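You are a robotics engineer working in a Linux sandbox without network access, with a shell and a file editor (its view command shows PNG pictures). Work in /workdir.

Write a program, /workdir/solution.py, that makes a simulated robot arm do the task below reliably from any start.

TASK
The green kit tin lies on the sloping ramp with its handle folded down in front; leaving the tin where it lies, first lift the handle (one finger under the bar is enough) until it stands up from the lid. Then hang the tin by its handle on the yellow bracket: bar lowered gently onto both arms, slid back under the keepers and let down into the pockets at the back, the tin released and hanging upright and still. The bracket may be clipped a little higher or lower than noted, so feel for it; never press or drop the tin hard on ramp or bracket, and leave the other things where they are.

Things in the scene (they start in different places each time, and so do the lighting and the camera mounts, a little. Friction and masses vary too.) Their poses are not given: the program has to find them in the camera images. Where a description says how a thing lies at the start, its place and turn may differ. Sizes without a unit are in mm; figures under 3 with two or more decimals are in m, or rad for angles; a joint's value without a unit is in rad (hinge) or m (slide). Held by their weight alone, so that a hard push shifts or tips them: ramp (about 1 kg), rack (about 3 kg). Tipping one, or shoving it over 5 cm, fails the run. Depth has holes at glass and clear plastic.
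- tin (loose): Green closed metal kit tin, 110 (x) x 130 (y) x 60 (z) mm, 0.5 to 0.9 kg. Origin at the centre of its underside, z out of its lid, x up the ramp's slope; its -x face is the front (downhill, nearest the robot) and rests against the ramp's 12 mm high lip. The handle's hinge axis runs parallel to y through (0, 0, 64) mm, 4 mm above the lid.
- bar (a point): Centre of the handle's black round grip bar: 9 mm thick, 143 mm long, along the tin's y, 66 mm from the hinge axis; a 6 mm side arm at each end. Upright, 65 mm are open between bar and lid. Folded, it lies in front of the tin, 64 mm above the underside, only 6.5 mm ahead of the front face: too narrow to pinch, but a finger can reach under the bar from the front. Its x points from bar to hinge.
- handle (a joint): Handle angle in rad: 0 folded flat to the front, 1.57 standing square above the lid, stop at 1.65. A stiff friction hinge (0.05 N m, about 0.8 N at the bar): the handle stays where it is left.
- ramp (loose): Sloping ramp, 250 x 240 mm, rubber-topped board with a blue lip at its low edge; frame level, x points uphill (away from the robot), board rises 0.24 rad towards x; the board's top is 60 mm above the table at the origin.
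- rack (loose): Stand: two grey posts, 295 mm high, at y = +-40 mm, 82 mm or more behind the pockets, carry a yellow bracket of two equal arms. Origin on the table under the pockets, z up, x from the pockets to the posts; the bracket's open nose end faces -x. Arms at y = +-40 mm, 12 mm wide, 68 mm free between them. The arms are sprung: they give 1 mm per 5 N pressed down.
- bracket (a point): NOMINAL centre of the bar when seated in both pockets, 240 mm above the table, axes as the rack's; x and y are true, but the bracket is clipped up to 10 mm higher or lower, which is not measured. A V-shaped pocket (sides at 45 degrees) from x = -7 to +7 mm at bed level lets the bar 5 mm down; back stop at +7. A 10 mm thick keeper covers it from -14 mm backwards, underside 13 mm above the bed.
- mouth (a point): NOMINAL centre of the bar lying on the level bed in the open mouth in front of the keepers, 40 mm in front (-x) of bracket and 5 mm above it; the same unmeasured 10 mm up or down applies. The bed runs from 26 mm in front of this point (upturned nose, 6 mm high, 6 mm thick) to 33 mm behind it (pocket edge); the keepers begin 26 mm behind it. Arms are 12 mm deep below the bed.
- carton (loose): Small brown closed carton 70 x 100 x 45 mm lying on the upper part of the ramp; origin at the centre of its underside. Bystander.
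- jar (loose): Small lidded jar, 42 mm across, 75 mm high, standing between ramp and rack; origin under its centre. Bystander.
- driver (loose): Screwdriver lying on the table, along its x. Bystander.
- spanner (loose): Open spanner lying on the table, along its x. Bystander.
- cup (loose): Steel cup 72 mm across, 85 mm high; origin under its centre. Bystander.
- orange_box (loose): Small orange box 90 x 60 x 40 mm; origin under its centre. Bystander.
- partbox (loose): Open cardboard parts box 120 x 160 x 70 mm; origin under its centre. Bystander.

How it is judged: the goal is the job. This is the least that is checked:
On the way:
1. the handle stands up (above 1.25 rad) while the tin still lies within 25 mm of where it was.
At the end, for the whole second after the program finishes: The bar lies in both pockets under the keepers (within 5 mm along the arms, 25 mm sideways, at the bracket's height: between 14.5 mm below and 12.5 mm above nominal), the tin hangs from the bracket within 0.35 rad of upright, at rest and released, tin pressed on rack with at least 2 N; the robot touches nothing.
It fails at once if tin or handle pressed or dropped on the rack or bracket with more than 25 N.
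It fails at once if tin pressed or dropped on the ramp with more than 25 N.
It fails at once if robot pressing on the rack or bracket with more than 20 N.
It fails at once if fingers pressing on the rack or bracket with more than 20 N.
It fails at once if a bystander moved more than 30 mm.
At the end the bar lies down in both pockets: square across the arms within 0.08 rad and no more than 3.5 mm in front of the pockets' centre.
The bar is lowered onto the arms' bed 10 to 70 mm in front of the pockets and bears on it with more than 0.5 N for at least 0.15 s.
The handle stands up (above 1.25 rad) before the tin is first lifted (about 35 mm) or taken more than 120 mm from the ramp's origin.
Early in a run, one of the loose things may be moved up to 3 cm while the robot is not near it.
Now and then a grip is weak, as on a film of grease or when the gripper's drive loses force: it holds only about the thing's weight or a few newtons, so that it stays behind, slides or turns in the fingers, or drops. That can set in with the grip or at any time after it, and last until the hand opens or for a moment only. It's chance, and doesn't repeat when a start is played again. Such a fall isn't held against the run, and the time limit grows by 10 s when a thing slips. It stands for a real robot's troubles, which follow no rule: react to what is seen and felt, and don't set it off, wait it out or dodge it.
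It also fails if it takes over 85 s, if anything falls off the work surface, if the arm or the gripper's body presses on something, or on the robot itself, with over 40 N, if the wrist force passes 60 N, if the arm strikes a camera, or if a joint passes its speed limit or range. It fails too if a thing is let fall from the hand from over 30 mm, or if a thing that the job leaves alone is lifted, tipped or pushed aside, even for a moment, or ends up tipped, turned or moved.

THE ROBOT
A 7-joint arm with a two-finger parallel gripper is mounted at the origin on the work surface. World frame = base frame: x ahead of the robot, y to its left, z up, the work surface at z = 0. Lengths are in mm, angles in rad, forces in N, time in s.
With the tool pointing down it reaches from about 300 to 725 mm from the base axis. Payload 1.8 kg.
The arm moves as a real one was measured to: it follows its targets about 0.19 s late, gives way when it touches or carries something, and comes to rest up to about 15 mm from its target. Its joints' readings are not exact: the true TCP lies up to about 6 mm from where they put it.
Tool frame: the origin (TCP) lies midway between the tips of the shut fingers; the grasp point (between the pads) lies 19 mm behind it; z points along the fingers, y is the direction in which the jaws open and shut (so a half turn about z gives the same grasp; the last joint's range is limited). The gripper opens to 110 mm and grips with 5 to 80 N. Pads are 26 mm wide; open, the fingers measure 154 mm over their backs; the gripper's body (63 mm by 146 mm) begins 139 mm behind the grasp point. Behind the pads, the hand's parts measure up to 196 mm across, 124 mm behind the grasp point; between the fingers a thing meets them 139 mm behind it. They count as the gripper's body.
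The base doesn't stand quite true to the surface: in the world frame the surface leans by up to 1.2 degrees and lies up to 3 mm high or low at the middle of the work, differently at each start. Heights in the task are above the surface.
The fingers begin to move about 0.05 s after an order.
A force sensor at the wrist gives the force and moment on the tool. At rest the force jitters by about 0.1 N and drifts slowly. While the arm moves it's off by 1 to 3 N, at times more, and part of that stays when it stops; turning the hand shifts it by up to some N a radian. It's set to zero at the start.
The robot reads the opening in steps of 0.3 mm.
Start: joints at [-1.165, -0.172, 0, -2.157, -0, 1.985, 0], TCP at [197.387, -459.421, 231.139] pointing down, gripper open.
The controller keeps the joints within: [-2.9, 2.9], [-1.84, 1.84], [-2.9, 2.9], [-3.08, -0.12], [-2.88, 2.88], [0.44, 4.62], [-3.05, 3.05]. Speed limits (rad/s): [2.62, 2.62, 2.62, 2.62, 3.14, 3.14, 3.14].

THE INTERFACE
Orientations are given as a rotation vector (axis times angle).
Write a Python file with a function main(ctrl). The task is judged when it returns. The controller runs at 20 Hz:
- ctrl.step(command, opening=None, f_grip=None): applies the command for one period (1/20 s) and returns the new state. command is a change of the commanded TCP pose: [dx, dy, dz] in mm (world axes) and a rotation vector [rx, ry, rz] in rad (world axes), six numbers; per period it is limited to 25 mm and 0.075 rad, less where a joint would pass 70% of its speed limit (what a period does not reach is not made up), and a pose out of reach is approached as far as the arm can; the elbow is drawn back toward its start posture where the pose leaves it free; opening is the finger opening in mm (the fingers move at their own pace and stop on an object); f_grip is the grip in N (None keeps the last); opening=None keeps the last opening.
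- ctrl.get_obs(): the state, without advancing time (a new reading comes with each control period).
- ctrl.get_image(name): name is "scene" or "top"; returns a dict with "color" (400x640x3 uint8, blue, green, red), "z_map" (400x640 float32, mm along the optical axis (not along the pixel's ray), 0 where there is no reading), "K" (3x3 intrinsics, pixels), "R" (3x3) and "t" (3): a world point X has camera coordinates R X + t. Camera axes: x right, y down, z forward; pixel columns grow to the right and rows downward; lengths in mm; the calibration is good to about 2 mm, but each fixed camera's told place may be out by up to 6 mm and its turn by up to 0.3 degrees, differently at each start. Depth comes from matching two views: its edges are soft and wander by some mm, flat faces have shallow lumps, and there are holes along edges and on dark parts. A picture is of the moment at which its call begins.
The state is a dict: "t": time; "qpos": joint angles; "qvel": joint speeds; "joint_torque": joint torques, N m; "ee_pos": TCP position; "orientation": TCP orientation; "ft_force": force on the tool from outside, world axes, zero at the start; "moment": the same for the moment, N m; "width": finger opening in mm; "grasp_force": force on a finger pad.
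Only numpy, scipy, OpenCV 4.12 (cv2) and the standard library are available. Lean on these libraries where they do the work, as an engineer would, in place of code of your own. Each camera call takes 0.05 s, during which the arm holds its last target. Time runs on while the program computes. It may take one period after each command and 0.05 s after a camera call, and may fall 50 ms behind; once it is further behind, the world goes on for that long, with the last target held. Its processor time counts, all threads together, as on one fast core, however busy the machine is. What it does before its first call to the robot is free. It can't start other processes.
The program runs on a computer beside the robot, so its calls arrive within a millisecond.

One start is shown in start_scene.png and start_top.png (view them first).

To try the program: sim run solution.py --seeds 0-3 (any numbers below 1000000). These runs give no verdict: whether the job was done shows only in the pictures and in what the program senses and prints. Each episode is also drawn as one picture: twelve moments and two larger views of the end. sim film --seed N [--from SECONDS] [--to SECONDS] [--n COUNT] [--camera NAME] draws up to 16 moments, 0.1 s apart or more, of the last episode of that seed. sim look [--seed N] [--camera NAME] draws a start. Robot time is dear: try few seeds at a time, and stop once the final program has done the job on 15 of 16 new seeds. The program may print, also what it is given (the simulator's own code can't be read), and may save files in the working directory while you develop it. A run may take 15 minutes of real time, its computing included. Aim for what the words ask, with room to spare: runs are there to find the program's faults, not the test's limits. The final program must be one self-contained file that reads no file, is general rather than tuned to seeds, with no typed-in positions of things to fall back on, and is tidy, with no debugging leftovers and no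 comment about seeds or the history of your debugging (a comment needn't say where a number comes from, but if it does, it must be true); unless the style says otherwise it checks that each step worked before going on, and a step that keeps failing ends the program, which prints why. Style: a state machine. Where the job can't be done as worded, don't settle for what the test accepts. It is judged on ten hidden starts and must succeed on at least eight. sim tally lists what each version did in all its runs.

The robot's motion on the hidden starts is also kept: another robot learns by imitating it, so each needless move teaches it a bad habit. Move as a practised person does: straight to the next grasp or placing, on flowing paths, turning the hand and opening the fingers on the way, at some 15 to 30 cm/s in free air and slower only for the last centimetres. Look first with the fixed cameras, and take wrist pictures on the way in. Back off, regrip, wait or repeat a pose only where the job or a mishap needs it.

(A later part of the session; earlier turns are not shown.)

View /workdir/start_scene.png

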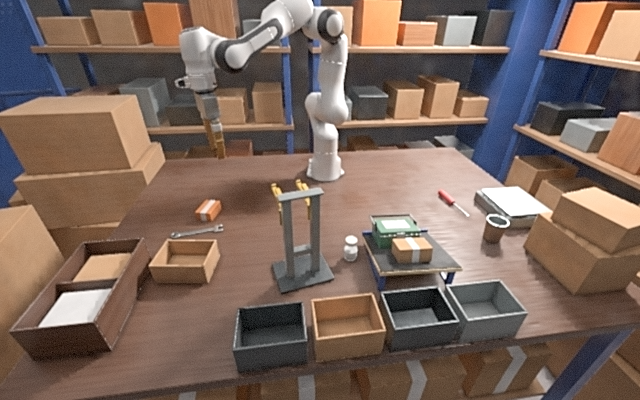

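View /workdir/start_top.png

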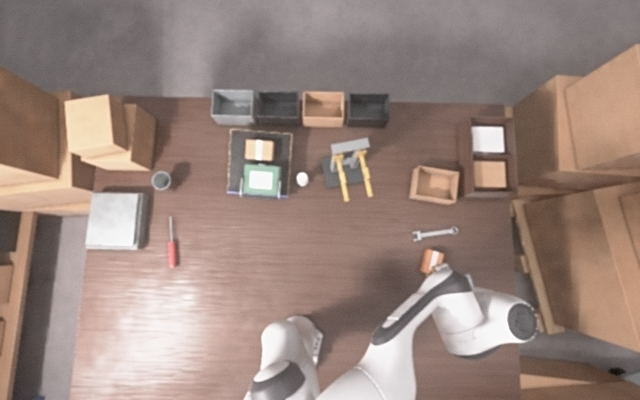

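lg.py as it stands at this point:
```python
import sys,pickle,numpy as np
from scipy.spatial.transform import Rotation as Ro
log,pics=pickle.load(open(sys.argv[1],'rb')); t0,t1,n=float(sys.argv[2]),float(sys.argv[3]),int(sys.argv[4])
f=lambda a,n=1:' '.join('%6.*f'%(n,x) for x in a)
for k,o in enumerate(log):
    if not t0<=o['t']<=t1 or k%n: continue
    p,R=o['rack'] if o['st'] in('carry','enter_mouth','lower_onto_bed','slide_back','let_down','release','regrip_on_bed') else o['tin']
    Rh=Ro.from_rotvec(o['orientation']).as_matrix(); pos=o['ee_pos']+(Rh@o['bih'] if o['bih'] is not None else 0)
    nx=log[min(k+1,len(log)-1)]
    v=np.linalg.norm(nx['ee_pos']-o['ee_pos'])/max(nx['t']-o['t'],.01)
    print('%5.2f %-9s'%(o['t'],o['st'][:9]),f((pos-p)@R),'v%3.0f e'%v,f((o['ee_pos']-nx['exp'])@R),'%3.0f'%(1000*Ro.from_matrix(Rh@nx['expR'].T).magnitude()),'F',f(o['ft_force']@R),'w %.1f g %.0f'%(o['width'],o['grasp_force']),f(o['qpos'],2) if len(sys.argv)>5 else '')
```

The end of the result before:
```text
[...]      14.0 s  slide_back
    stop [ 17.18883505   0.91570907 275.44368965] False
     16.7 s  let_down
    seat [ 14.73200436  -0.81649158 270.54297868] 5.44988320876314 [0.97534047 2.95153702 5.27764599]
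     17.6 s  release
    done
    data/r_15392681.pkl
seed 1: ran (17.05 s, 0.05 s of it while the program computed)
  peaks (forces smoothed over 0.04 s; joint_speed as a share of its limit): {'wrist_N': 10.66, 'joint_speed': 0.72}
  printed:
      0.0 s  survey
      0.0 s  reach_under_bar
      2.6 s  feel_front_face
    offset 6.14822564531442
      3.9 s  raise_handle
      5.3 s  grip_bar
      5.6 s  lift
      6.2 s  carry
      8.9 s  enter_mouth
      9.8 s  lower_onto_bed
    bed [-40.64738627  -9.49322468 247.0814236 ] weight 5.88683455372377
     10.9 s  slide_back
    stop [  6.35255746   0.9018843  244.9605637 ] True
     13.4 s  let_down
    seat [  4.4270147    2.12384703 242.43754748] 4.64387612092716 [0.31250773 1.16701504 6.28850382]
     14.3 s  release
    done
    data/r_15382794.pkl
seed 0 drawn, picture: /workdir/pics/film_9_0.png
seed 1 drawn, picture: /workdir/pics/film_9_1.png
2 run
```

```bash
cd /workdir; python3 lg.py data/r_15392681.pkl 0 5 4 q;python3 lg.py data/r_15392681.pkl 5 15 2
```

```bash
cd /workdir; python3 lg.py data/r_15382794.pkl 1.5 16 2
```

View /workdir/pics/film_9_0.png

View /workdir/pics/film_9_1.png

```text
 0.15 reach_und -193.0 -859.8  231.0 v  0 e   -0.1   -0.2   -0.0   1 F   -0.0    0.1    0.0 w 110.4 g 0  -1.17  -0.17   0.00  -2.16  -0.00   1.99  -0.00
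 0.35 reach_und -192.3 -859.3  230.8 v 36 e   -3.0   -8.3   -1.5  23 F   -0.8    0.1    0.4 w 110.4 g 0  -1.16  -0.17   0.00  -2.16   0.00   1.99  -0.00
 0.55 reach_und -178.8 -844.2  231.2 v245 e   -1.2  -22.1   -5.5  35 F   -1.7   -1.7   -1.6 w 93.4 g 0  -1.14  -0.19   0.02  -2.17  -0.00   1.98  -0.03
 0.75 reach_und -154.3 -785.5  240.1 v360 e    8.6   -6.7   -2.4  14 F   -2.0   -1.6    1.1 w 80.3 g 0  -1.08  -0.29   0.07  -2.23   0.01   1.93  -0.07
 0.95 reach_und -141.8 -728.7  255.6 v227 e    7.1   -1.2    7.1  10 F   -1.6   -0.4    0.4 w 80.0 g 0  -1.01  -0.42   0.09  -2.31   0.03   1.89  -0.13
 1.15 reach_und -142.8 -681.6  256.9 v282 e   -5.3   -8.1    3.3  10 F   -2.9   -1.0    0.8 w 80.0 g 0  -0.95  -0.53   0.10  -2.39   0.06   1.87  -0.20
 1.35 reach_und -127.9 -622.5  251.7 v321 e    1.0   -4.1   -5.9  11 F   -3.9    0.2   -1.8 w 80.0 g 0  -0.86  -0.59   0.15  -2.43   0.09   1.85  -0.22
 1.55 reach_und -113.2 -564.3  258.9 v274 e    9.6   -1.4   -1.4  17 F   -2.4    0.1    0.9 w 80.0 g 0  -0.75  -0.67   0.19  -2.46   0.12   1.83  -0.24
 1.75 reach_und -115.5 -510.8  268.5 v297 e    3.1   -3.7    7.0  11 F   -3.9   -1.3    1.0 w 80.0 g 0  -0.64  -0.81   0.20  -2.53   0.16   1.82  -0.26
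 1.95 reach_und -125.1 -450.8  265.5 v288 e   -9.0    0.4    4.4  17 F   -3.4   -1.7   -0.4 w 80.0 g 0  -0.51  -0.94   0.25  -2.62   0.20   1.83  -0.26
 2.15 reach_und -116.9 -396.5  256.8 v269 e   -2.2   -1.2   -2.3  16 F   -5.5   -2.1   -0.7 w 80.0 g 0  -0.38  -1.01   0.33  -2.69   0.23   1.92  -0.25
 2.35 reach_und -112.9 -341.8  254.1 v294 e    1.3   -2.4   -0.7   5 F   -4.4   -3.7   -1.0 w 80.0 g 0  -0.25  -1.04   0.41  -2.72   0.24   1.99  -0.20
 2.55 reach_und -113.7 -281.1  252.7 v303 e    0.4    2.8    4.6  18 F   -4.6   -3.9   -0.1 w 80.0 g 0  -0.12  -1.04   0.52  -2.73   0.24   2.07  -0.14
 2.75 reach_und -117.7 -228.5  243.1 v219 e   -3.7    0.3    4.6  25 F   -4.8   -3.0   -1.7 w 80.0 g 0  -0.04  -1.01   0.66  -2.73   0.21   2.18  -0.09
 2.95 reach_und -115.1 -186.5  225.8 v279 e   -1.8  -12.0    0.6  25 F   -3.6   -6.4   -1.1 w 80.0 g 0  -0.03  -0.92   0.81  -2.71   0.12   2.29  -0.03
 3.15 reach_und -112.3 -127.7  209.5 v310 e   -1.2   -5.8    2.5  16 F   -4.1   -5.8   -1.4 w 80.0 g 0  -0.09  -0.78   0.98  -2.61  -0.02   2.36   0.03
 3.35 reach_und -106.3  -76.0  184.7 v271 e    0.2   -1.4    0.5   9 F   -3.9   -8.7   -0.6 w 80.0 g 0  -0.26  -0.64   1.20  -2.50  -0.20   2.41   0.09
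 3.55 reach_und -101.9  -36.0  151.5 v224 e   -2.1    1.9   -8.0   6 F   -3.1   -8.5   -3.4 w 80.0 g 0  -0.51  -0.56   1.47  -2.39  -0.33   2.43   0.10
 3.80 reach_und  -91.9    2.3  130.7 v 89 e   -0.5   11.1   -2.9  18 F   -2.3   -8.0   -0.6 w 80.0 g 0  -0.74  -0.55   1.70  -2.28  -0.38   2.44   0.03
 4.00 reach_und  -84.9    9.2  119.4 v 96 e   -2.3   10.2    4.3  32 F   -3.7   -8.0    0.0 w 80.0 g 0  -0.83  -0.55   1.77  -2.25  -0.39   2.46  -0.04
 4.20 reach_und  -72.1    6.1   98.4 v172 e   -1.9    5.9    6.0  28 F   -1.9   -9.1    0.6 w 80.0 g 0  -0.90  -0.60   1.82  -2.26  -0.39   2.53  -0.04
 4.40 reach_und  -55.2   -3.9   67.9 v167 e    2.4   -3.9   -4.1  15 F   -3.3   -8.5   -0.9 w 80.0 g 0  -1.01  -0.67   1.88  -2.26  -0.35   2.62  -0.04
 4.60 feel_fron  -42.3   -9.9   50.3 v 63 e    4.3   -9.9  -11.3  21 F   -2.1   -9.2   -2.2 w 80.0 g 0  -1.07  -0.72   1.92  -2.25  -0.32   2.65  -0.04
 4.80 feel_fron  -35.4    5.9   57.1 v 91 e    2.6    5.9   -1.9  15 F   -3.1   -8.5   -0.8 w 80.0 g 0  -1.08  -0.73   1.92  -2.21  -0.29   2.65  -0.08
 5.00 feel_fron  -30.7   10.1   61.6 v 55 e    1.7   10.1    3.1  16 F   -2.4   -8.4   -0.3 w 80.0 g 0  -1.09  -0.73   1.92  -2.20  -0.27   2.65  -0.11
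 5.00 feel_fron  -30.7   10.1   61.6 v 55 e    1.7   10.1    3.1  16 F   -2.4   -8.4   -0.3 w 80.0 g 0 
 5.10 feel_fron  -27.9    4.7   60.1 v 75 e    2.1    4.7    1.6   6 F   -3.5   -8.5   -0.9 w 80.0 g 0 
 5.20 feel_fron  -25.7   -1.7   57.8 v 50 e    2.1   -1.7   -0.7   5 F   -2.3   -9.8   -1.2 w 80.0 g 0 
 5.30 feel_fron  -24.7   -4.9   56.4 v  5 e    0.8   -4.9   -2.0  12 F   -2.3   -9.1   -1.1 w 80.0 g 0 
 5.40 feel_fron  -25.1   -4.9   56.1 v  6 e   -1.8   -4.9   -2.3  14 F   -2.9   -8.4   -0.8 w 80.0 g 0 
 5.50 feel_fron  -25.3   -4.0   56.2 v 21 e   -4.2   -4.0   -2.2  15 F   -3.0   -9.1   -0.7 w 80.0 g 0 
 5.60 feel_fron  -24.5   -1.9   57.3 v 22 e   -5.6   -1.9   -1.2  14 F   -3.3   -8.8   -0.5 w 80.0 g 0 
 5.70 feel_fron  -23.7   -1.3   57.7 v  7 e    0.0    0.0    0.0   0 F   -5.3   -9.5   -1.1 w 80.0 g 1 
 5.80 raise_han  -22.1   -1.4   57.3 v 14 e    0.5   -0.1   -0.5   2 F   -5.5   -9.1    0.5 w 80.0 g 2 
 5.90 raise_han  -23.3   -0.5   57.1 v 19 e   -0.0    0.6   -1.3   6 F   -2.4   -9.3   -0.4 w 80.0 g 0 
 6.00 raise_han  -24.3    1.1   58.1 v 33 e    0.4    1.8   -2.4   9 F   -2.0   -8.4   -0.6 w 80.0 g 0 
 6.10 raise_han  -24.6    3.4   61.1 v 53 e    1.2    3.7   -3.6   8 F   -2.3   -8.1   -0.8 w 80.0 g 0 
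 6.20 raise_han  -24.9    5.2   66.6 v 76 e    1.6    5.4   -4.3  11 F   -2.6   -8.7   -0.8 w 80.0 g 0 
 6.30 raise_han  -24.8    6.0   74.7 v102 e    1.9    6.1   -3.3  21 F   -3.4   -9.3   -0.8 w 80.0 g 0 
 6.40 raise_han  -23.8    3.6   85.1 v101 e    2.9    3.7   -0.4  29 F   -4.1   -8.1   -2.6 w 80.0 g 1 
 6.50 raise_han  -23.6    1.3   94.9 v 92 e    1.6    1.3    2.3  56 F   -4.6   -8.5   -2.1 w 80.0 g 0 
 6.60 raise_han  -22.2   -0.3  103.0 v 56 e    0.1   -0.3    4.6 105 F   -5.0   -7.9   -2.0 w 80.0 g 1 
 6.70 raise_han  -20.9   -1.7  106.7 v 38 e   -2.7   -1.7    3.8 136 F   -4.9   -6.3    0.0 w 69.2 g 1 
 6.80 raise_han  -19.6   -6.2  103.9 v 98 e   -6.3   -6.2   -1.8 133 F   -7.8   -6.7    1.3 w 54.9 g 1 
 6.90 raise_han  -16.8  -10.8   95.5 v 93 e   -8.3  -10.8  -11.6  83 F   -7.4   -6.8    3.8 w 40.3 g 1 
 7.00 raise_han   -7.1  -13.2   92.8 v235 e   -1.7  -13.2  -14.8  39 F   -3.8   -7.9   -2.0 w 25.7 g 1 
 7.10 raise_han   15.0  -16.6  106.2 v242 e   18.8  -16.6   -1.5  78 F   -0.8  -11.1   -3.0 w 17.2 g 1 
 7.20 grip_bar    23.1  -11.3  123.5 v214 e   26.2  -11.3   15.7  94 F    1.0  -13.8    0.4 w 8.2 g 1 
 7.30 grip_bar     4.7    4.9  128.2 v359 e    7.4    4.9   20.3  90 F    0.7  -11.9   -4.2 w 4.7 g 60 
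 7.40 lift       -21.3    8.0  126.3 v186 e  -18.8   23.0   14.2  64 F   -0.3  -10.2    5.3 w 4.7 g 61 
 7.50 lift       -31.2   11.6  117.5 v 56 e  -28.7   26.4    4.2  24 F   -8.3   -8.7   13.0 w 4.7 g 60 
 7.60 lift       -27.2   10.5  114.0 v163 e  -24.9   25.3   -1.5  26 F   -9.7   -3.0    9.1 w 4.7 g 60 
 7.70 lift       -10.9    0.9  115.1 v270 e   -9.2   15.7   -4.0  33 F   -7.7   -0.7    1.9 w 4.7 g 60 
 7.80 lift         9.8  -19.2  116.4 v294 e   10.1   -4.4   -8.4  35 F   -4.0   -5.5   -4.1 w 4.7 g 60 
 7.90 lift        23.3  -41.6  118.3 v145 e   21.9  -26.8  -14.1  37 F   -1.2  -10.1   -6.0 w 4.7 g 60 
 8.00 carry       67.9  545.6  176.5 v147 e   13.8  -40.4  -11.6  39 F   -3.2  -14.2   -7.5 w 4.7 g 60 
 8.10 carry       57.5  559.9  184.2 v331 e    4.4  -24.9  -11.6  28 F   -3.7  -11.5   -7.6 w 4.7 g 61 
 8.20 carry       46.3  589.6  196.2 v320 e   -2.5    8.9   -4.5  23 F   -6.2   -5.4   -7.0 w 4.7 g 61 
 8.30 carry       36.9  611.8  209.6 v154 e   -3.9   39.2    6.0  34 F   -4.9   -2.0   -7.3 w 4.7 g 60 
 8.40 carry       30.2  607.6  221.4 v297 e   -0.2   46.7   15.5  35 F   -6.1   -0.6   -4.7 w 4.7 g 60 
 8.50 carry       25.8  572.6  226.3 v516 e    6.8   26.6   18.2  34 F   -5.3   -2.8   -5.0 w 4.7 g 61 
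 8.60 carry       19.0  519.7  221.5 v524 e   11.3   -8.8   10.8  37 F   -2.8  -10.8   -6.2 w 4.7 g 61 
 8.75 carry       -5.2  480.8  202.1 v230 e    3.1  -39.3  -12.0  46 F   -2.6  -14.7   -7.2 w 4.7 g 60 
 8.85 carry      -21.4  477.9  191.8 v193 e   -5.7  -26.4  -23.9  54 F   -6.6  -12.2  -10.8 w 4.7 g 61 
 8.95 carry      -32.7  493.3  192.6 v202 e   -9.4    7.1  -24.9  48 F   -7.6   -8.2  -11.2 w 4.7 g 61 
 9.05 carry      -37.3  503.7  207.2 v220 e   -6.2   37.3  -12.3  33 F   -6.6   -2.3   -8.2 w 4.7 g 60 
 9.15 carry      -38.2  488.5  227.7 v394 e    1.0   42.7    5.8  30 F   -4.5   -1.6   -5.2 w 4.7 g 60 
 9.25 carry      -38.9  447.9  242.3 v530 e    8.4   23.1   18.0  35 F   -3.8   -4.8   -4.0 w 4.7 g 61 
 9.35 carry      -44.2  395.4  244.5 v482 e   11.0   -8.1   17.6  37 F   -2.3  -11.3   -3.9 w 4.7 g 60 
 9.45 carry      -57.0  355.0  233.6 v313 e    5.6  -27.0    4.1  30 F   -2.6  -14.5   -4.9 w 4.7 g 60 
 9.55 carry      -73.6  340.1  219.2 v184 e   -4.3  -20.2  -12.9  25 F   -4.5  -13.0   -9.5 w 4.7 g 60 
 9.65 carry      -87.0  343.1  212.5 v 97 e  -11.3    4.7  -22.0  34 F   -5.3   -8.8  -10.1 w 4.7 g 61 
 9.75 carry      -92.1  343.9  219.2 v198 e  -10.2   27.4  -17.9  32 F   -5.5   -3.8   -9.4 w 4.7 g 61 
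 9.85 carry      -90.7  325.2  236.0 v397 e   -2.5   30.7   -3.6  21 F   -4.7   -3.6   -6.5 w 4.7 g 61 
 9.95 carry      -88.9  286.7  253.8 v475 e    5.3   14.2   11.7  37 F   -3.9   -5.3   -5.2 w 4.7 g 61 
10.05 carry      -94.3  241.5  261.8 v395 e    5.9   -8.9   17.0  47 F   -2.8  -10.0   -4.3 w 4.7 g 60 
10.15 carry     -107.0  208.7  257.1 v250 e   -1.6  -19.5    9.7  35 F   -4.3  -11.9   -6.0 w 4.7 g 60 
10.25 carry     -119.7  195.7  245.5 v141 e   -9.6  -10.2   -4.5  12 F   -7.3  -10.6   -7.4 w 4.7 g 61 
10.35 carry     -125.9  192.8  237.0 v 54 e  -11.6    9.4  -15.5  28 F   -5.9   -7.7   -9.7 w 4.7 g 61 
10.45 carry     -123.4  184.6  239.4 v225 e   -5.2   23.6  -15.7  30 F   -4.9   -4.0  -10.0 w 4.7 g 61 
10.55 carry     -116.8  162.0  252.4 v382 e    5.0   23.4   -5.3  18 F   -2.2   -5.2   -6.8 w 4.7 g 61 
10.65 carry     -114.4  125.4  269.0 v428 e   10.6    8.6    8.7  25 F   -1.3   -9.0   -3.8 w 4.7 g 60 
10.75 carry     -120.6   86.4  279.0 v328 e    6.7   -9.7   16.1  31 F   -3.6  -13.6   -2.2 w 4.7 g 60 
10.85 carry     -131.3   59.6  277.1 v188 e   -2.8  -16.8   11.9  21 F   -5.9  -13.6   -5.3 w 4.7 g 60 
10.95 carry     -138.2   49.3  266.9 v112 e   -9.7   -8.8   -0.3  12 F   -5.4  -11.5   -6.8 w 4.7 g 61 
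11.05 carry     -137.6   47.0  257.2 v 78 e  -10.6    5.6  -11.8  30 F   -4.0   -7.0   -8.6 w 4.7 g 61 
11.15 carry     -130.8   40.4  256.2 v186 e   -6.8   13.5  -14.6  35 F   -4.9   -6.2   -9.7 w 4.7 g 60 
11.25 carry     -120.2   24.1  265.3 v276 e   -1.1    8.7   -7.0  24 F   -3.4   -6.0   -7.2 w 4.7 g 61 
11.35 enter_mou -110.7    1.9  278.7 v243 e    2.4   -5.8    5.3  19 F   -4.0   -9.6   -5.1 w 4.7 g 60 
11.45 enter_mou -105.5  -16.3  287.7 v 98 e    1.3  -19.9   13.8  28 F   -4.1  -12.2   -5.2 w 4.7 g 60 
11.55 enter_mou -102.0  -21.6  286.5 v111 e   -2.6  -23.3   12.5  21 F   -5.0  -11.8   -4.4 w 4.7 g 60 
11.65 enter_mou  -96.1  -13.3  276.6 v205 e   -5.2  -14.0    2.7   5 F   -4.9  -10.6   -5.3 w 4.7 g 61 
11.75 enter_mou  -86.2    2.1  265.7 v202 e   -4.2    1.9   -8.0  30 F   -4.0   -9.8   -7.8 w 4.7 g 61 
11.85 enter_mou  -76.1   15.3  260.3 v 89 e    0.0    0.0    0.0   0 F  -10.0   -4.3   -4.7 w 4.7 g 68 
11.95 enter_mou  -69.9   18.2  263.6 v 50 e    6.5    3.1    3.1   6 F   -4.7   -7.4   -6.2 w 4.7 g 64 
12.05 enter_mou  -69.3   16.8  266.1 v 55 e    8.7    2.5    4.9   5 F   -3.1   -8.5   -5.8 w 4.7 g 60 
12.15 enter_mou  -75.4   15.7  262.3 v115 e    6.3    3.5   -0.6  13 F   -2.0   -8.1   -6.4 w 4.7 g 60 
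12.25 enter_mou  -86.1   13.9  257.2 v124 e    0.8    4.5   -8.0  31 F   -3.3   -7.3   -7.9 w 4.7 g 60 
12.35 enter_mou  -97.6   10.0  256.8 v114 e   -4.8    3.7  -11.3  40 F   -4.0   -7.6   -8.8 w 4.7 g 60 
12.45 enter_mou -105.2    4.2  263.5 v131 e   -6.9    0.7   -8.3  29 F   -6.2   -8.6   -7.3 w 4.7 g 61 
12.55 enter_mou -108.3   -0.7  275.7 v132 e   -6.6   -2.3   -0.8  12 F   -5.0   -8.6   -6.2 w 4.7 g 60 
12.65 enter_mou -108.2   -1.5  288.5 v 95 e   -6.9   -2.3    8.1  25 F   -5.0   -8.8   -4.9 w 4.7 g 60 
12.75 enter_mou -105.4    1.2  295.4 v 63 e   -8.5    0.8   12.9  35 F   -5.9   -9.0   -3.7 w 4.7 g 60 
12.85 enter_mou -100.7    6.3  293.4 v104 e  -10.9    6.1   10.0  33 F   -5.8   -7.9   -5.0 w 4.7 g 61 
12.95 enter_mou  -92.7    9.8  286.1 v141 e  -11.0    9.7    2.3  22 F   -5.3   -8.0   -5.8 w 4.7 g 61 
13.05 enter_mou  -80.0    8.2  278.4 v166 e   -6.9    8.1   -5.5  12 F   -4.6   -7.8   -7.3 w 4.7 g 61 
13.15 enter_mou  -67.2    2.5  273.6 v107 e   -2.6    2.5  -10.2  11 F   -8.5   -8.2   -6.7 w 4.7 g 60 
13.25 enter_mou  -59.7   -4.9  273.0 v106 e   -2.8   -4.8  -10.2  26 F  -10.2   -9.9   -7.8 w 4.7 g 60 
13.35 lower_ont  -52.1  -10.8  276.2 v 87 e   -1.4  -10.9   -5.6  25 F   -9.0  -10.3   -7.4 w 4.7 g 60 
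13.45 lower_ont  -45.7  -12.4  280.4 v 60 e    0.7  -12.4    0.7  17 F   -8.7  -10.8   -6.2 w 4.7 g 60 
13.55 lower_ont  -41.7   -9.0  282.7 v 85 e    2.3   -9.1    5.7  12 F   -8.5   -8.7   -5.4 w 4.7 g 60 
13.65 lower_ont  -36.1   -0.9  282.2 v117 e    6.6   -1.0    8.6  14 F   -5.0   -8.5   -6.5 w 4.7 g 60 
13.75 lower_ont  -27.7    6.2  279.2 v 87 e   14.4    6.2    9.3  20 F   -1.8   -6.7   -5.1 w 4.7 g 60 
13.85 lower_ont  -25.9    8.3  271.6 v110 e   -0.5    0.3   -4.4   3 F   -3.0   -7.2   -5.3 w 6.4 g 12 
13.95 lower_ont  -29.8    7.7  263.4 v 16 e   -4.3   -0.4  -12.6  10 F   -6.1   -9.6   -9.7 w 6.4 g 12 
14.05 slide_bac  -27.2    9.0  264.9 v 90 e   -1.8    0.9  -11.0   5 F   -5.2   -8.5   -8.2 w 6.4 g 12 
14.15 slide_bac  -20.4    9.9  272.0 v102 e    4.6    2.0   -4.1  12 F   -4.6   -6.9   -6.7 w 6.4 g 12 
14.25 slide_bac  -14.4    9.5  279.3 v 60 e    9.4    2.2    3.1  28 F   -2.9   -8.2   -6.1 w 6.4 g 12 
14.35 slide_bac  -13.0    8.4  283.3 v 20 e    8.6    2.2    7.1  34 F   -2.6   -8.7   -5.7 w 6.4 g 12 
14.45 slide_bac  -15.5    8.4  282.9 v 49 e    3.4    3.5    6.7  25 F   -3.2   -8.3   -6.0 w 6.4 g 12 
14.55 slide_bac  -19.0    7.9  278.6 v 62 e   -3.0    4.6    2.6   9 F   -4.4   -8.1   -6.6 w 6.4 g 12 
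14.65 slide_bac  -19.7    5.9  272.8 v 67 e   -6.5    4.0   -3.1  10 F   -5.8   -8.4   -6.9 w 6.4 g 12 
14.75 slide_bac  -15.2    2.3  268.6 v 82 e   -4.5    1.4   -7.2  14 F   -5.1   -8.8   -7.3 w 6.4 g 12 
14.85 slide_bac   -8.2   -1.9  267.9 v 77 e    0.5   -2.3   -7.9  11 F   -4.2   -8.7   -8.0 w 6.4 g 12 
14.95 slide_bac   -2.5   -3.5  270.0 v 27 e    4.5   -3.6   -5.9   9 F   -6.6   -8.6   -6.8 w 6.4 g 16
```

```text
 1.50 reach_und -142.1  -53.4  193.9 v417 e    4.5    7.3    4.4  16 F   -0.6   -0.5   -0.4 w 80.0 g 0 
 1.60 reach_und -116.3  -28.8  178.6 v290 e   14.4   14.8    3.3  33 F    0.1    2.6   -1.9 w 80.0 g 0 
 1.70 reach_und -103.0  -14.1  162.1 v192 e   13.6   14.3    1.5  40 F   -0.8   -0.4   -1.2 w 80.0 g 0 
 1.85 reach_und -101.4   -9.0  135.9 v160 e    0.0    3.7   -6.8  51 F   -1.3   -0.6   -0.4 w 80.0 g 0 
 1.95 reach_und -103.4   -8.0  121.6 v 98 e   -8.7   -1.4  -11.8  54 F   -2.8   -0.7   -3.4 w 80.0 g 0 
 2.05 reach_und  -99.1   -5.1  113.9 v126 e  -10.6   -2.1   -9.8  41 F   -3.8   -1.5   -2.1 w 80.0 g 0 
 2.15 reach_und  -86.5    0.4  110.5 v177 e   -4.4    1.8   -2.4  20 F   -2.2    0.4   -1.5 w 80.0 g 0 
 2.25 reach_und  -69.7    5.3  108.2 v160 e    5.8    5.9    6.9  23 F    0.7   -0.3   -1.2 w 80.0 g 0 
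 2.35 reach_und  -56.2    8.1  103.9 v110 e   12.6    8.4   14.2  28 F    0.7    0.3    1.0 w 80.0 g 0 
 2.45 reach_und  -52.0    7.4   93.4 v163 e   10.5    7.5   14.1  13 F   -0.4   -0.8    0.7 w 80.0 g 0 
 2.55 reach_und  -54.9    3.6   76.2 v202 e    1.6    3.6    5.1  14 F   -1.9   -0.3   -1.2 w 80.0 g 0 
 2.65 reach_und  -58.2   -0.2   57.3 v157 e   -7.1   -0.1   -8.5  22 F   -2.0   -0.9   -1.2 w 80.0 g 0 
 2.75 feel_fron  -56.7   -2.7   44.2 v 87 e  -10.8   -2.6  -19.0  23 F   -2.8   -1.6   -2.1 w 80.0 g 0 
 2.85 feel_fron  -48.4   -4.1   42.1 v141 e   -6.9   -4.1  -19.9  18 F   -2.6   -1.6   -2.4 w 80.0 g 0 
 2.95 feel_fron  -35.2   -5.2   49.3 v162 e    2.8   -5.2  -12.1  18 F   -2.6   -1.6   -1.1 w 80.0 g 0 
 3.05 feel_fron  -23.6   -5.1   59.5 v114 e   11.7   -5.1   -1.7  22 F   -1.5   -1.8   -1.5 w 80.0 g 0 
 3.15 feel_fron  -19.4   -4.9   66.6 v 41 e   13.4   -4.9    5.6  18 F   -2.5   -1.0   -0.6 w 80.0 g 1 
 3.25 feel_fron  -22.3   -2.4   68.7 v 64 e    8.2   -2.4    7.6  14 F   -1.0   -0.5   -0.6 w 80.0 g 0 
 3.35 feel_fron  -27.0    1.6   66.3 v 65 e    1.2    1.6    5.3   6 F   -2.8   -1.2   -1.1 w 80.0 g 0 
 3.45 feel_fron  -30.3    4.7   63.1 v 27 e   -4.3    4.7    2.1   8 F   -2.0    0.0   -0.8 w 80.0 g 0 
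 3.55 feel_fron  -31.1    5.1   61.1 v 19 e   -7.3    5.1    0.2  11 F   -1.8   -0.2   -1.7 w 80.0 g 0 
 3.65 feel_fron  -29.0    3.2   61.0 v 58 e   -7.4    3.2    0.0   8 F   -2.3   -0.7   -2.0 w 80.0 g 0 
 3.75 feel_fron  -23.7    0.1   62.4 v 70 e   -4.2    0.1    1.4   2 F   -0.9   -1.0   -1.3 w 80.0 g 0 
 3.85 feel_fron  -17.9   -1.6   63.3 v 25 e    0.0    0.0    0.0   0 F   -4.5   -0.7   -1.2 w 80.0 g 2 
 3.95 raise_han  -23.1   -1.4   61.6 v 12 e    1.2    0.2   -1.7   3 F   -4.1   -1.1    0.2 w 80.0 g 2 
 4.05 raise_han  -23.9   -2.3   61.2 v 17 e    1.2   -1.0   -2.4   3 F   -2.3    0.0   -0.8 w 80.0 g 0 
 4.15 raise_han  -24.7   -3.8   61.4 v 18 e    1.8   -3.0   -3.9   4 F   -1.4   -1.0   -0.7 w 80.0 g 0 
 4.25 raise_han  -25.4   -5.4   61.7 v 21 e    2.2   -5.1   -7.8   7 F   -1.8   -1.3   -1.5 w 80.0 g 0 
 4.35 raise_han  -25.8   -7.0   63.7 v 54 e    2.3   -6.8  -12.0  11 F   -1.7   -1.1   -1.5 w 80.0 g 0 
 4.45 raise_han  -25.7   -6.5   70.7 v112 e    2.6   -6.4  -12.2  13 F   -1.9   -1.2   -1.5 w 80.0 g 0 
 4.55 raise_han  -26.5   -4.6   82.6 v141 e    1.5   -4.6   -7.5  13 F   -0.7   -1.4   -2.4 w 80.0 g 0 
 4.65 raise_han  -27.3   -3.9   96.4 v134 e   -1.0   -3.9    0.0  39 F   -1.3   -2.5   -2.4 w 80.0 g 0 
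 4.75 raise_han  -28.0   -3.1  108.7 v 62 e   -4.6   -3.1    7.5  80 F   -2.9   -1.8   -1.3 w 78.0 g 0 
 4.85 raise_han  -27.9   -4.5  112.4 v 30 e   -8.1   -4.5    7.7  83 F   -4.4   -2.3   -0.7 w 68.3 g 1 
 4.95 raise_han  -24.8   -2.6  110.8 v 99 e   -9.0   -2.6    3.9  56 F   -8.2   -3.9    1.3 w 56.9 g 2 
 5.05 raise_han  -15.3    4.2  111.8 v154 e   -4.0    4.2    3.8  37 F   -5.2   -2.2    0.9 w 45.6 g 1 
 5.15 raise_han   -4.7   13.8  114.5 v100 e    2.6   13.8    6.4  27 F   -1.1   -1.1    1.7 w 33.9 g 1 
 5.25 raise_han   -0.6   20.2  115.5 v  4 e    4.1   20.2    7.4  20 F   -1.0    2.2    0.1 w 22.5 g 1 
 5.35 raise_han   -1.9   18.3  115.1 v 89 e    1.6   18.3    7.1  44 F   -0.6    2.0    1.0 w 16.9 g 0 
 5.45 grip_bar    -4.7    7.9  113.5 v127 e   -1.8    7.9    5.5  43 F   -0.8    2.7    1.2 w 7.9 g 1 
 5.55 grip_bar    -9.0   -3.5  111.4 v101 e   -6.3   -3.5    3.4  29 F   -0.6    3.8    5.3 w 4.7 g 60 
 5.65 lift       -11.2   -3.5  128.9 v 38 e   -7.0  -12.0    2.4  11 F   -2.2    2.7    6.5 w 4.7 g 60 
 5.75 lift        -9.4   -5.3  128.6 v 39 e   -5.3  -13.8    1.6   5 F   -4.8    0.8    9.0 w 4.7 g 60 
 5.85 lift        -5.3   -4.2  129.4 v 55 e   -1.5  -12.7    0.5  10 F   -4.6   -2.6    6.3 w 4.7 g 60 
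 5.95 lift        -1.3   -0.3  129.6 v 60 e    1.7   -8.8   -3.0  12 F   -3.9   -3.4    2.2 w 4.7 g 60 
 6.05 lift         1.4    4.7  129.1 v 45 e    3.0   -3.7   -9.0   9 F   -2.5   -3.8    1.0 w 4.7 g 60 
 6.15 lift         3.3    8.6  129.4 v 54 e    3.0    0.2  -16.2  11 F   -1.7   -1.4   -3.5 w 4.7 g 60 
 6.25 carry        1.1 -480.7  177.2 v 95 e    4.2    6.4  -21.1  11 F    0.1    0.3   -6.6 w 4.7 g 60 
 6.35 carry       -2.1 -477.3  187.2 v173 e    2.2    9.0  -18.9  23 F   -0.8    0.6   -7.8 w 4.7 g 60 
 6.45 carry       -4.1 -479.1  205.5 v199 e    5.1    3.3   -5.7  22 F   -0.3   -0.2   -6.3 w 4.7 g 60 
 6.55 carry       -8.1 -483.1  223.2 v134 e    9.7   -9.0    8.9   8 F   -1.6   -0.9   -3.0 w 4.7 g 60 
 6.65 carry      -14.8 -480.7  232.3 v174 e   13.6  -19.0   15.8  17 F    0.1   -4.7   -2.4 w 4.7 g 60 
 6.75 carry      -27.6 -463.7  229.4 v351 e   11.7  -17.8   10.6  19 F    0.3   -4.0   -2.8 w 4.7 g 60 
 6.90 carry      -72.3 -407.5  213.2 v383 e   -3.8    7.8   -9.2  19 F   -1.9    0.7   -7.8 w 4.7 g 60 
 7.00 carry      -89.5 -378.4  207.5 v202 e  -14.0   22.0  -16.9  34 F   -3.2    3.0   -8.6 w 4.7 g 60 
 7.10 carry      -97.5 -365.8  213.1 v130 e  -15.3   16.8  -13.4  22 F   -3.6    3.2   -7.5 w 4.7 g 60 
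 7.20 carry      -97.5 -365.9  226.6 v143 e   -8.8   -3.4   -2.2  12 F   -2.9   -0.8   -6.1 w 4.7 g 60 
 7.30 carry      -96.0 -363.4  239.5 v157 e   -0.6  -22.0    8.2  36 F   -1.3   -5.4   -4.2 w 4.7 g 60 
 7.40 carry      -97.5 -344.7  244.8 v331 e    4.1  -24.7   10.8  37 F   -0.7   -5.9   -3.6 w 4.7 g 60 
 7.50 carry     -104.5 -309.1  242.6 v433 e    2.7  -10.9    5.8  18 F   -0.4   -3.2   -3.2 w 4.7 g 60 
 7.60 carry     -115.0 -268.1  237.6 v372 e   -2.5    8.1   -2.1   4 F   -1.3    1.9   -6.5 w 4.7 g 60 
 7.70 carry     -125.1 -236.6  235.2 v208 e   -7.6   17.5   -7.3  14 F   -2.3    2.5   -6.4 w 4.7 g 60 
 7.80 carry     -130.9 -220.9  238.5 v102 e   -8.8   10.9   -6.8   9 F   -3.2    1.5   -5.6 w 4.7 g 60 
 7.90 carry     -131.3 -214.9  246.7 v116 e   -5.0   -5.6   -1.3   6 F   -2.3   -1.3   -5.6 w 4.7 g 60 
 8.00 carry     -129.2 -206.0  255.8 v191 e    0.7  -19.4    5.1  20 F   -2.0   -3.2   -4.1 w 4.7 g 60 
 8.10 carry     -128.2 -184.6  261.7 v320 e    4.8  -20.6    8.2  24 F   -1.7   -3.5   -3.6 w 4.7 g 60 
 8.20 carry     -130.9 -150.2  262.5 v395 e    4.5   -8.8    6.1  18 F   -0.4    0.5   -5.6 w 4.7 g 60 
 8.30 carry     -138.0 -112.5  259.7 v331 e   -1.0    6.5    0.4   6 F   -2.6    3.5   -4.4 w 4.7 g 60 
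 8.40 carry     -145.1  -84.1  257.2 v185 e   -7.7   12.9   -4.8  13 F   -1.6    2.3   -5.8 w 4.7 g 60 
 8.50 carry     -146.5  -68.6  258.6 v112 e   -9.5    7.5   -6.0  18 F   -2.7    0.8   -6.9 w 4.7 g 60 
 8.60 carry     -140.4  -59.8  264.1 v153 e   -4.9   -3.0   -2.8  15 F   -2.6    0.1   -6.6 w 4.7 g 60 
 8.70 carry     -130.6  -48.9  271.5 v194 e    2.0   -9.4    2.5  11 F   -0.7   -2.2   -5.9 w 4.7 g 60 
 8.80 carry     -122.6  -31.7  277.4 v215 e    5.6   -6.6    6.5  13 F    0.2   -2.2   -4.6 w 4.7 g 60 
 8.90 carry     -119.5  -10.7  279.0 v199 e    2.2    3.5    6.7  12 F   -1.6   -0.9   -5.8 w 4.7 g 60 
 9.00 enter_mou -118.9    7.2  276.2 v122 e   -4.5   14.3    3.0   9 F   -2.3    1.2   -5.6 w 4.7 g 60 
 9.10 enter_mou -114.9   15.2  271.4 v100 e   -8.0   18.5   -2.3  16 F   -3.1    1.8   -5.8 w 4.7 g 60 
 9.20 enter_mou -104.0   11.1  267.4 v189 e   -4.9   12.6   -6.5  19 F   -1.6    1.6   -5.4 w 4.7 g 60 
 9.30 enter_mou  -87.9   -0.5  266.7 v200 e    2.8    0.2   -7.3  24 F   -0.3   -0.0   -6.4 w 4.7 g 60 
 9.40 enter_mou  -73.0  -10.8  269.9 v119 e    9.1  -10.6   -4.0  25 F   -0.2   -2.0   -7.0 w 4.7 g 60 
 9.50 enter_mou  -64.8  -11.2  275.4 v 82 e    8.7  -11.0    1.4  16 F   -0.0   -2.2   -5.8 w 4.7 g 60 
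 9.60 enter_mou  -63.0   -4.5  279.9 v 95 e    1.8   -4.5    6.0   7 F   -1.3   -0.8   -4.3 w 4.7 g 60 
 9.70 enter_mou  -62.9    4.7  281.0 v 79 e   -5.9    4.8    7.7  13 F   -1.8    0.3   -3.9 w 4.7 g 60 
 9.80 lower_ont  -59.1   10.2  277.8 v 99 e   -8.3   10.3    6.0  17 F   -2.7    0.9   -3.4 w 4.7 g 60 
 9.90 lower_ont  -50.3    7.5  270.9 v158 e   -3.9    7.6    1.3  10 F   -2.0    0.7   -5.4 w 4.7 g 60 
10.00 lower_ont  -39.6   -1.6  262.7 v145 e    4.1   -1.7   -4.1  17 F    0.4   -0.0   -6.1 w 4.7 g 60 
10.10 lower_ont  -32.9  -10.3  256.5 v 47 e    9.5  -10.5   -7.2  29 F    1.4   -2.2   -7.0 w 4.7 g 60 
10.20 lower_ont  -31.7  -10.3  255.3 v 83 e   10.2  -10.5   -5.3  25 F    0.2   -2.4   -5.2 w 4.7 g 60 
10.30 lower_ont  -35.1   -0.9  257.3 v131 e    6.9   -1.1   -0.8  14 F    1.0   -2.1   -5.3 w 4.7 g 60 
10.40 lower_ont  -40.4   10.3  259.2 v 82 e    2.0   10.3    3.4  24 F   -0.9    1.1   -5.2 w 4.7 g 60 
10.50 lower_ont  -44.9   14.4  258.5 v 57 e   -2.4   14.3    5.1  31 F   -1.7    2.0   -4.8 w 4.7 g 60 
10.60 lower_ont  -46.3    8.1  254.5 v135 e   -3.9    7.9    3.3  22 F   -1.3    1.2   -5.3 w 4.7 g 60 
10.70 lower_ont  -43.3   -4.5  248.8 v117 e   -1.3   -4.8   -0.2  13 F   -2.3   -1.1   -3.3 w 4.7 g 60 
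10.80 lower_ont  -38.0  -11.7  247.6 v 40 e    2.6   -2.2    0.5   9 F   -2.3   -0.5   -0.3 w 6.4 g 12 
10.90 lower_ont  -35.9  -12.7  248.9 v  8 e    4.7   -3.0    1.8  16 F   -1.1    1.9   -3.5 w 6.4 g 12 
11.00 slide_bac  -36.8  -12.1  248.7 v 20 e    3.8   -2.5    1.5  13 F   -0.4   -1.0   -2.6 w 6.4 g 12 
11.10 slide_bac  -38.4  -11.3  248.0 v 14 e    1.8   -1.9    0.9  10 F   -0.6   -1.6   -1.1 w 6.4 g 12 
11.20 slide_bac  -39.3  -10.3  248.3 v  9 e   -0.3   -1.3    1.2   9 F   -1.0   -1.2   -1.7 w 6.4 g 12 
11.30 slide_bac  -39.6   -9.8  248.1 v  4 e   -3.0   -1.6    1.1   9 F   -1.2   -1.2   -1.4 w 6.4 g 12 
11.40 slide_bac  -39.4  -10.0  248.1 v  9 e   -5.7   -2.6    1.0  10 F   -2.1   -0.2   -1.4 w 6.4 g 12 
11.50 slide_bac  -38.1   -9.9  248.4 v 39 e   -7.4   -3.6    1.4  11 F   -2.9   -0.9   -2.5 w 6.4 g 12 
11.60 slide_bac  -33.4   -9.5  248.4 v 67 e   -5.9   -4.1    1.4  12 F   -3.9   -0.7   -2.2 w 6.4 g 12 
11.70 slide_bac  -26.5   -8.5  248.1 v 74 e   -2.3   -4.1    1.1  10 F   -3.4   -1.1   -1.8 w 6.4 g 12 
11.80 slide_bac  -19.3   -6.9  248.2 v 70 e    1.5   -3.5    1.1   8 F   -2.2   -0.8   -0.9 w 6.4 g 12 
11.90 slide_bac  -13.3   -4.4  248.0 v 51 e    4.2   -2.0    1.0   5 F   -2.1   -1.0    0.4 w 6.4 g 12 
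12.00 slide_bac   -9.6   -1.7  248.0 v 32 e    4.6   -0.2    1.0   2 F   -1.2   -2.0   -0.9 w 6.4 g 12 
12.10 slide_bac   -7.8    0.5  248.2 v 19 e    3.6    1.3    1.1   1 F   -1.1   -1.1   -1.5 w 6.4 g 12 
12.20 slide_bac   -6.9    1.8  248.1 v  4 e    2.2    2.1    1.0   2 F   -1.9   -1.1   -0.6 w 6.4 g 12 
12.30 slide_bac   -6.8    1.9  248.1 v  2 e    0.6    2.0    1.0   2 F   -2.3   -0.9   -0.5 w 6.4 g 12 
12.40 slide_bac   -6.6    1.8  248.2 v  4 e   -0.9    1.9    1.1   3 F   -2.4   -0.7   -1.1 w 6.4 g 12 
12.50 slide_bac   -5.9    1.6  248.3 v 15 e   -1.9    1.7    1.2   4 F   -2.8   -0.2   -0.8 w 6.4 g 12 
12.60 slide_bac   -4.3    1.1  248.2 v 23 e   -1.8    1.2    1.1   3 F   -2.7    0.1   -0.7 w 6.4 g 12 
12.70 slide_bac   -2.0    0.5  248.2 v 28 e   -0.9    0.6    1.1   2 F   -2.6   -0.2   -0.8 w 6.4 g 12 
12.80 slide_bac    0.8   -0.2  247.6 v 38 e    0.4   -0.2    0.5   1 F   -1.0   -0.6   -2.9 w 6.4 g 12 
12.90 slide_bac    4.0   -1.3  245.8 v 37 e    2.1   -1.4   -1.3   1 F    0.9   -0.1   -3.7 w 6.4 g 12 
13.00 slide_bac    5.6   -1.7  243.6 v  3 e    2.1   -1.8   -3.5   4 F   -2.4   -1.9   -0.4 w 6.4 g 12 
13.10 slide_bac    5.4   -1.5  244.3 v 16 e    0.4   -1.6   -2.7   6 F   -1.7   -1.3   -3.5 w 6.4 g 12 
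13.20 slide_bac    5.9   -0.5  245.4 v 15 e   -0.6   -0.6   -1.6   4 F   -1.6   -0.8   -4.5 w 6.4 g 12 
13.30 slide_bac    6.1    0.8  245.4 v  9 e   -1.9    0.8   -1.7   3 F   -1.6   -0.2   -4.4 w 6.4 g 12 
13.40 slide_bac    6.3    0.9  244.8 v  3 e   -3.2    0.9   -2.3   5 F   -3.5   -1.0   -2.8 w 6.4 g 12 
13.50 let_down     6.5    0.8  245.2 v  5 e    0.1   -0.0    0.3   2 F   -4.4   -0.4   -3.6 w 6.4 g 12 
13.60 let_down     6.0    1.3  245.1 v 18 e   -0.3    0.4    0.2   4 F   -0.8   -1.7   -4.1 w 6.4 g 12 
13.70 let_down     4.7    2.6  244.5 v 10 e   -1.1    1.9    0.1   6 F    0.4   -1.2   -4.6 w 6.4 g 12 
13.80 let_down     4.4    3.1  244.4 v  5 e   -0.8    2.6    0.6   8 F    0.9   -0.6   -3.8 w 6.4 g 12 
13.90 let_down     5.0    2.9  244.1 v 11 e    0.4    2.6    1.2   7 F   -0.1    0.0   -3.0 w 6.4 g 12 
14.00 let_down     5.0    2.6  243.4 v  1 e    0.9    2.5    1.5   6 F   -0.9    0.1   -1.1 w 6.4 g 12 
14.10 let_down     4.9    2.6  243.4 v  3 e    0.9    2.5    2.7   2 F   -0.7    0.7   -1.0 w 6.4 g 12 
14.20 let_down     4.6    2.4  243.0 v  9 e    0.8    2.4    3.4   7 F   -0.2    1.1   -0.1 w 6.4 g 12 
14.30 let_down     4.4    2.1  242.4 v  2 e    0.0    0.0    0.0   0 F   -0.3    1.5    1.1 w 6.4 g 12 
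14.40 release      4.3    1.8  242.2 v 20 e   -0.1   -0.3   -0.3   1 F   -1.6   -0.4    0.4 w 14.0 g 0 
14.50 release      4.1    0.2  241.9 v 12 e   -0.3   -1.9   -0.6   3 F   -1.6   -0.3   -0.7 w 29.8 g 0 
14.60 release      4.2   -0.2  243.0 v 15 e   -0.1   -2.3   -0.9   4 F   -0.8   -0.3   -0.2 w 31.8 g 0 
14.70 release      4.1    0.4  244.6 v 28 e    0.1   -1.7   -4.1   5 F   -0.8   -0.6   -0.3 w 31.8 g 0 
14.80 release      3.9    1.7  247.9 v 68 e    0.7   -0.4   -9.2   9 F   -1.0   -0.8   -1.0 w 32.1 g 0 
14.90 release      3.3    2.6  256.2 v139 e    1.9    0.6  -11.5  12 F   -0.9   -1.0   -1.3 w 32.1 g 0 
15.00 release      0.5    1.7  271.5 v202 e    3.1   -0.3   -8.0   6 F   -0.3   -1.3    0.1 w 32.1 g 0 
15.10 release     -4.1    0.9  291.8 v216 e    5.0   -1.1   -0.3   2 F   -1.1   -1.8    0.5 w 32.1 g 0 
15.20 release    -10.7    1.6  311.9 v186 e    5.7   -0.3    7.6   5 F   -1.0   -1.6   -0.4 w 32.1 g 0 
15.30 release    -19.8    3.5  326.9 v140 e    2.5    1.6   13.5  14 F   -1.9   -0.1    0.4 w 32.1 g 0 
15.40 release    -28.1    5.7  335.2 v 63 e   -2.7    3.9   16.9  19 F   -1.5   -0.5    2.1 w 32.1 g 0 
15.50 release    -33.6    6.0  333.9 v 91 e   -6.9    4.1   13.3  14 F   -1.8   -0.0    1.3 w 32.1 g 0 
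15.60 release    -36.6    1.8  325.1 v118 e   -9.5   -0.3    3.6  14 F   -2.5   -0.5   -0.2 w 32.1 g 0 
15.70 release    -35.9   -4.2  316.3 v  0 e   -8.9   -6.5   -5.4  27 F   -1.9   -1.7   -1.7 w 32.1 g 0
```

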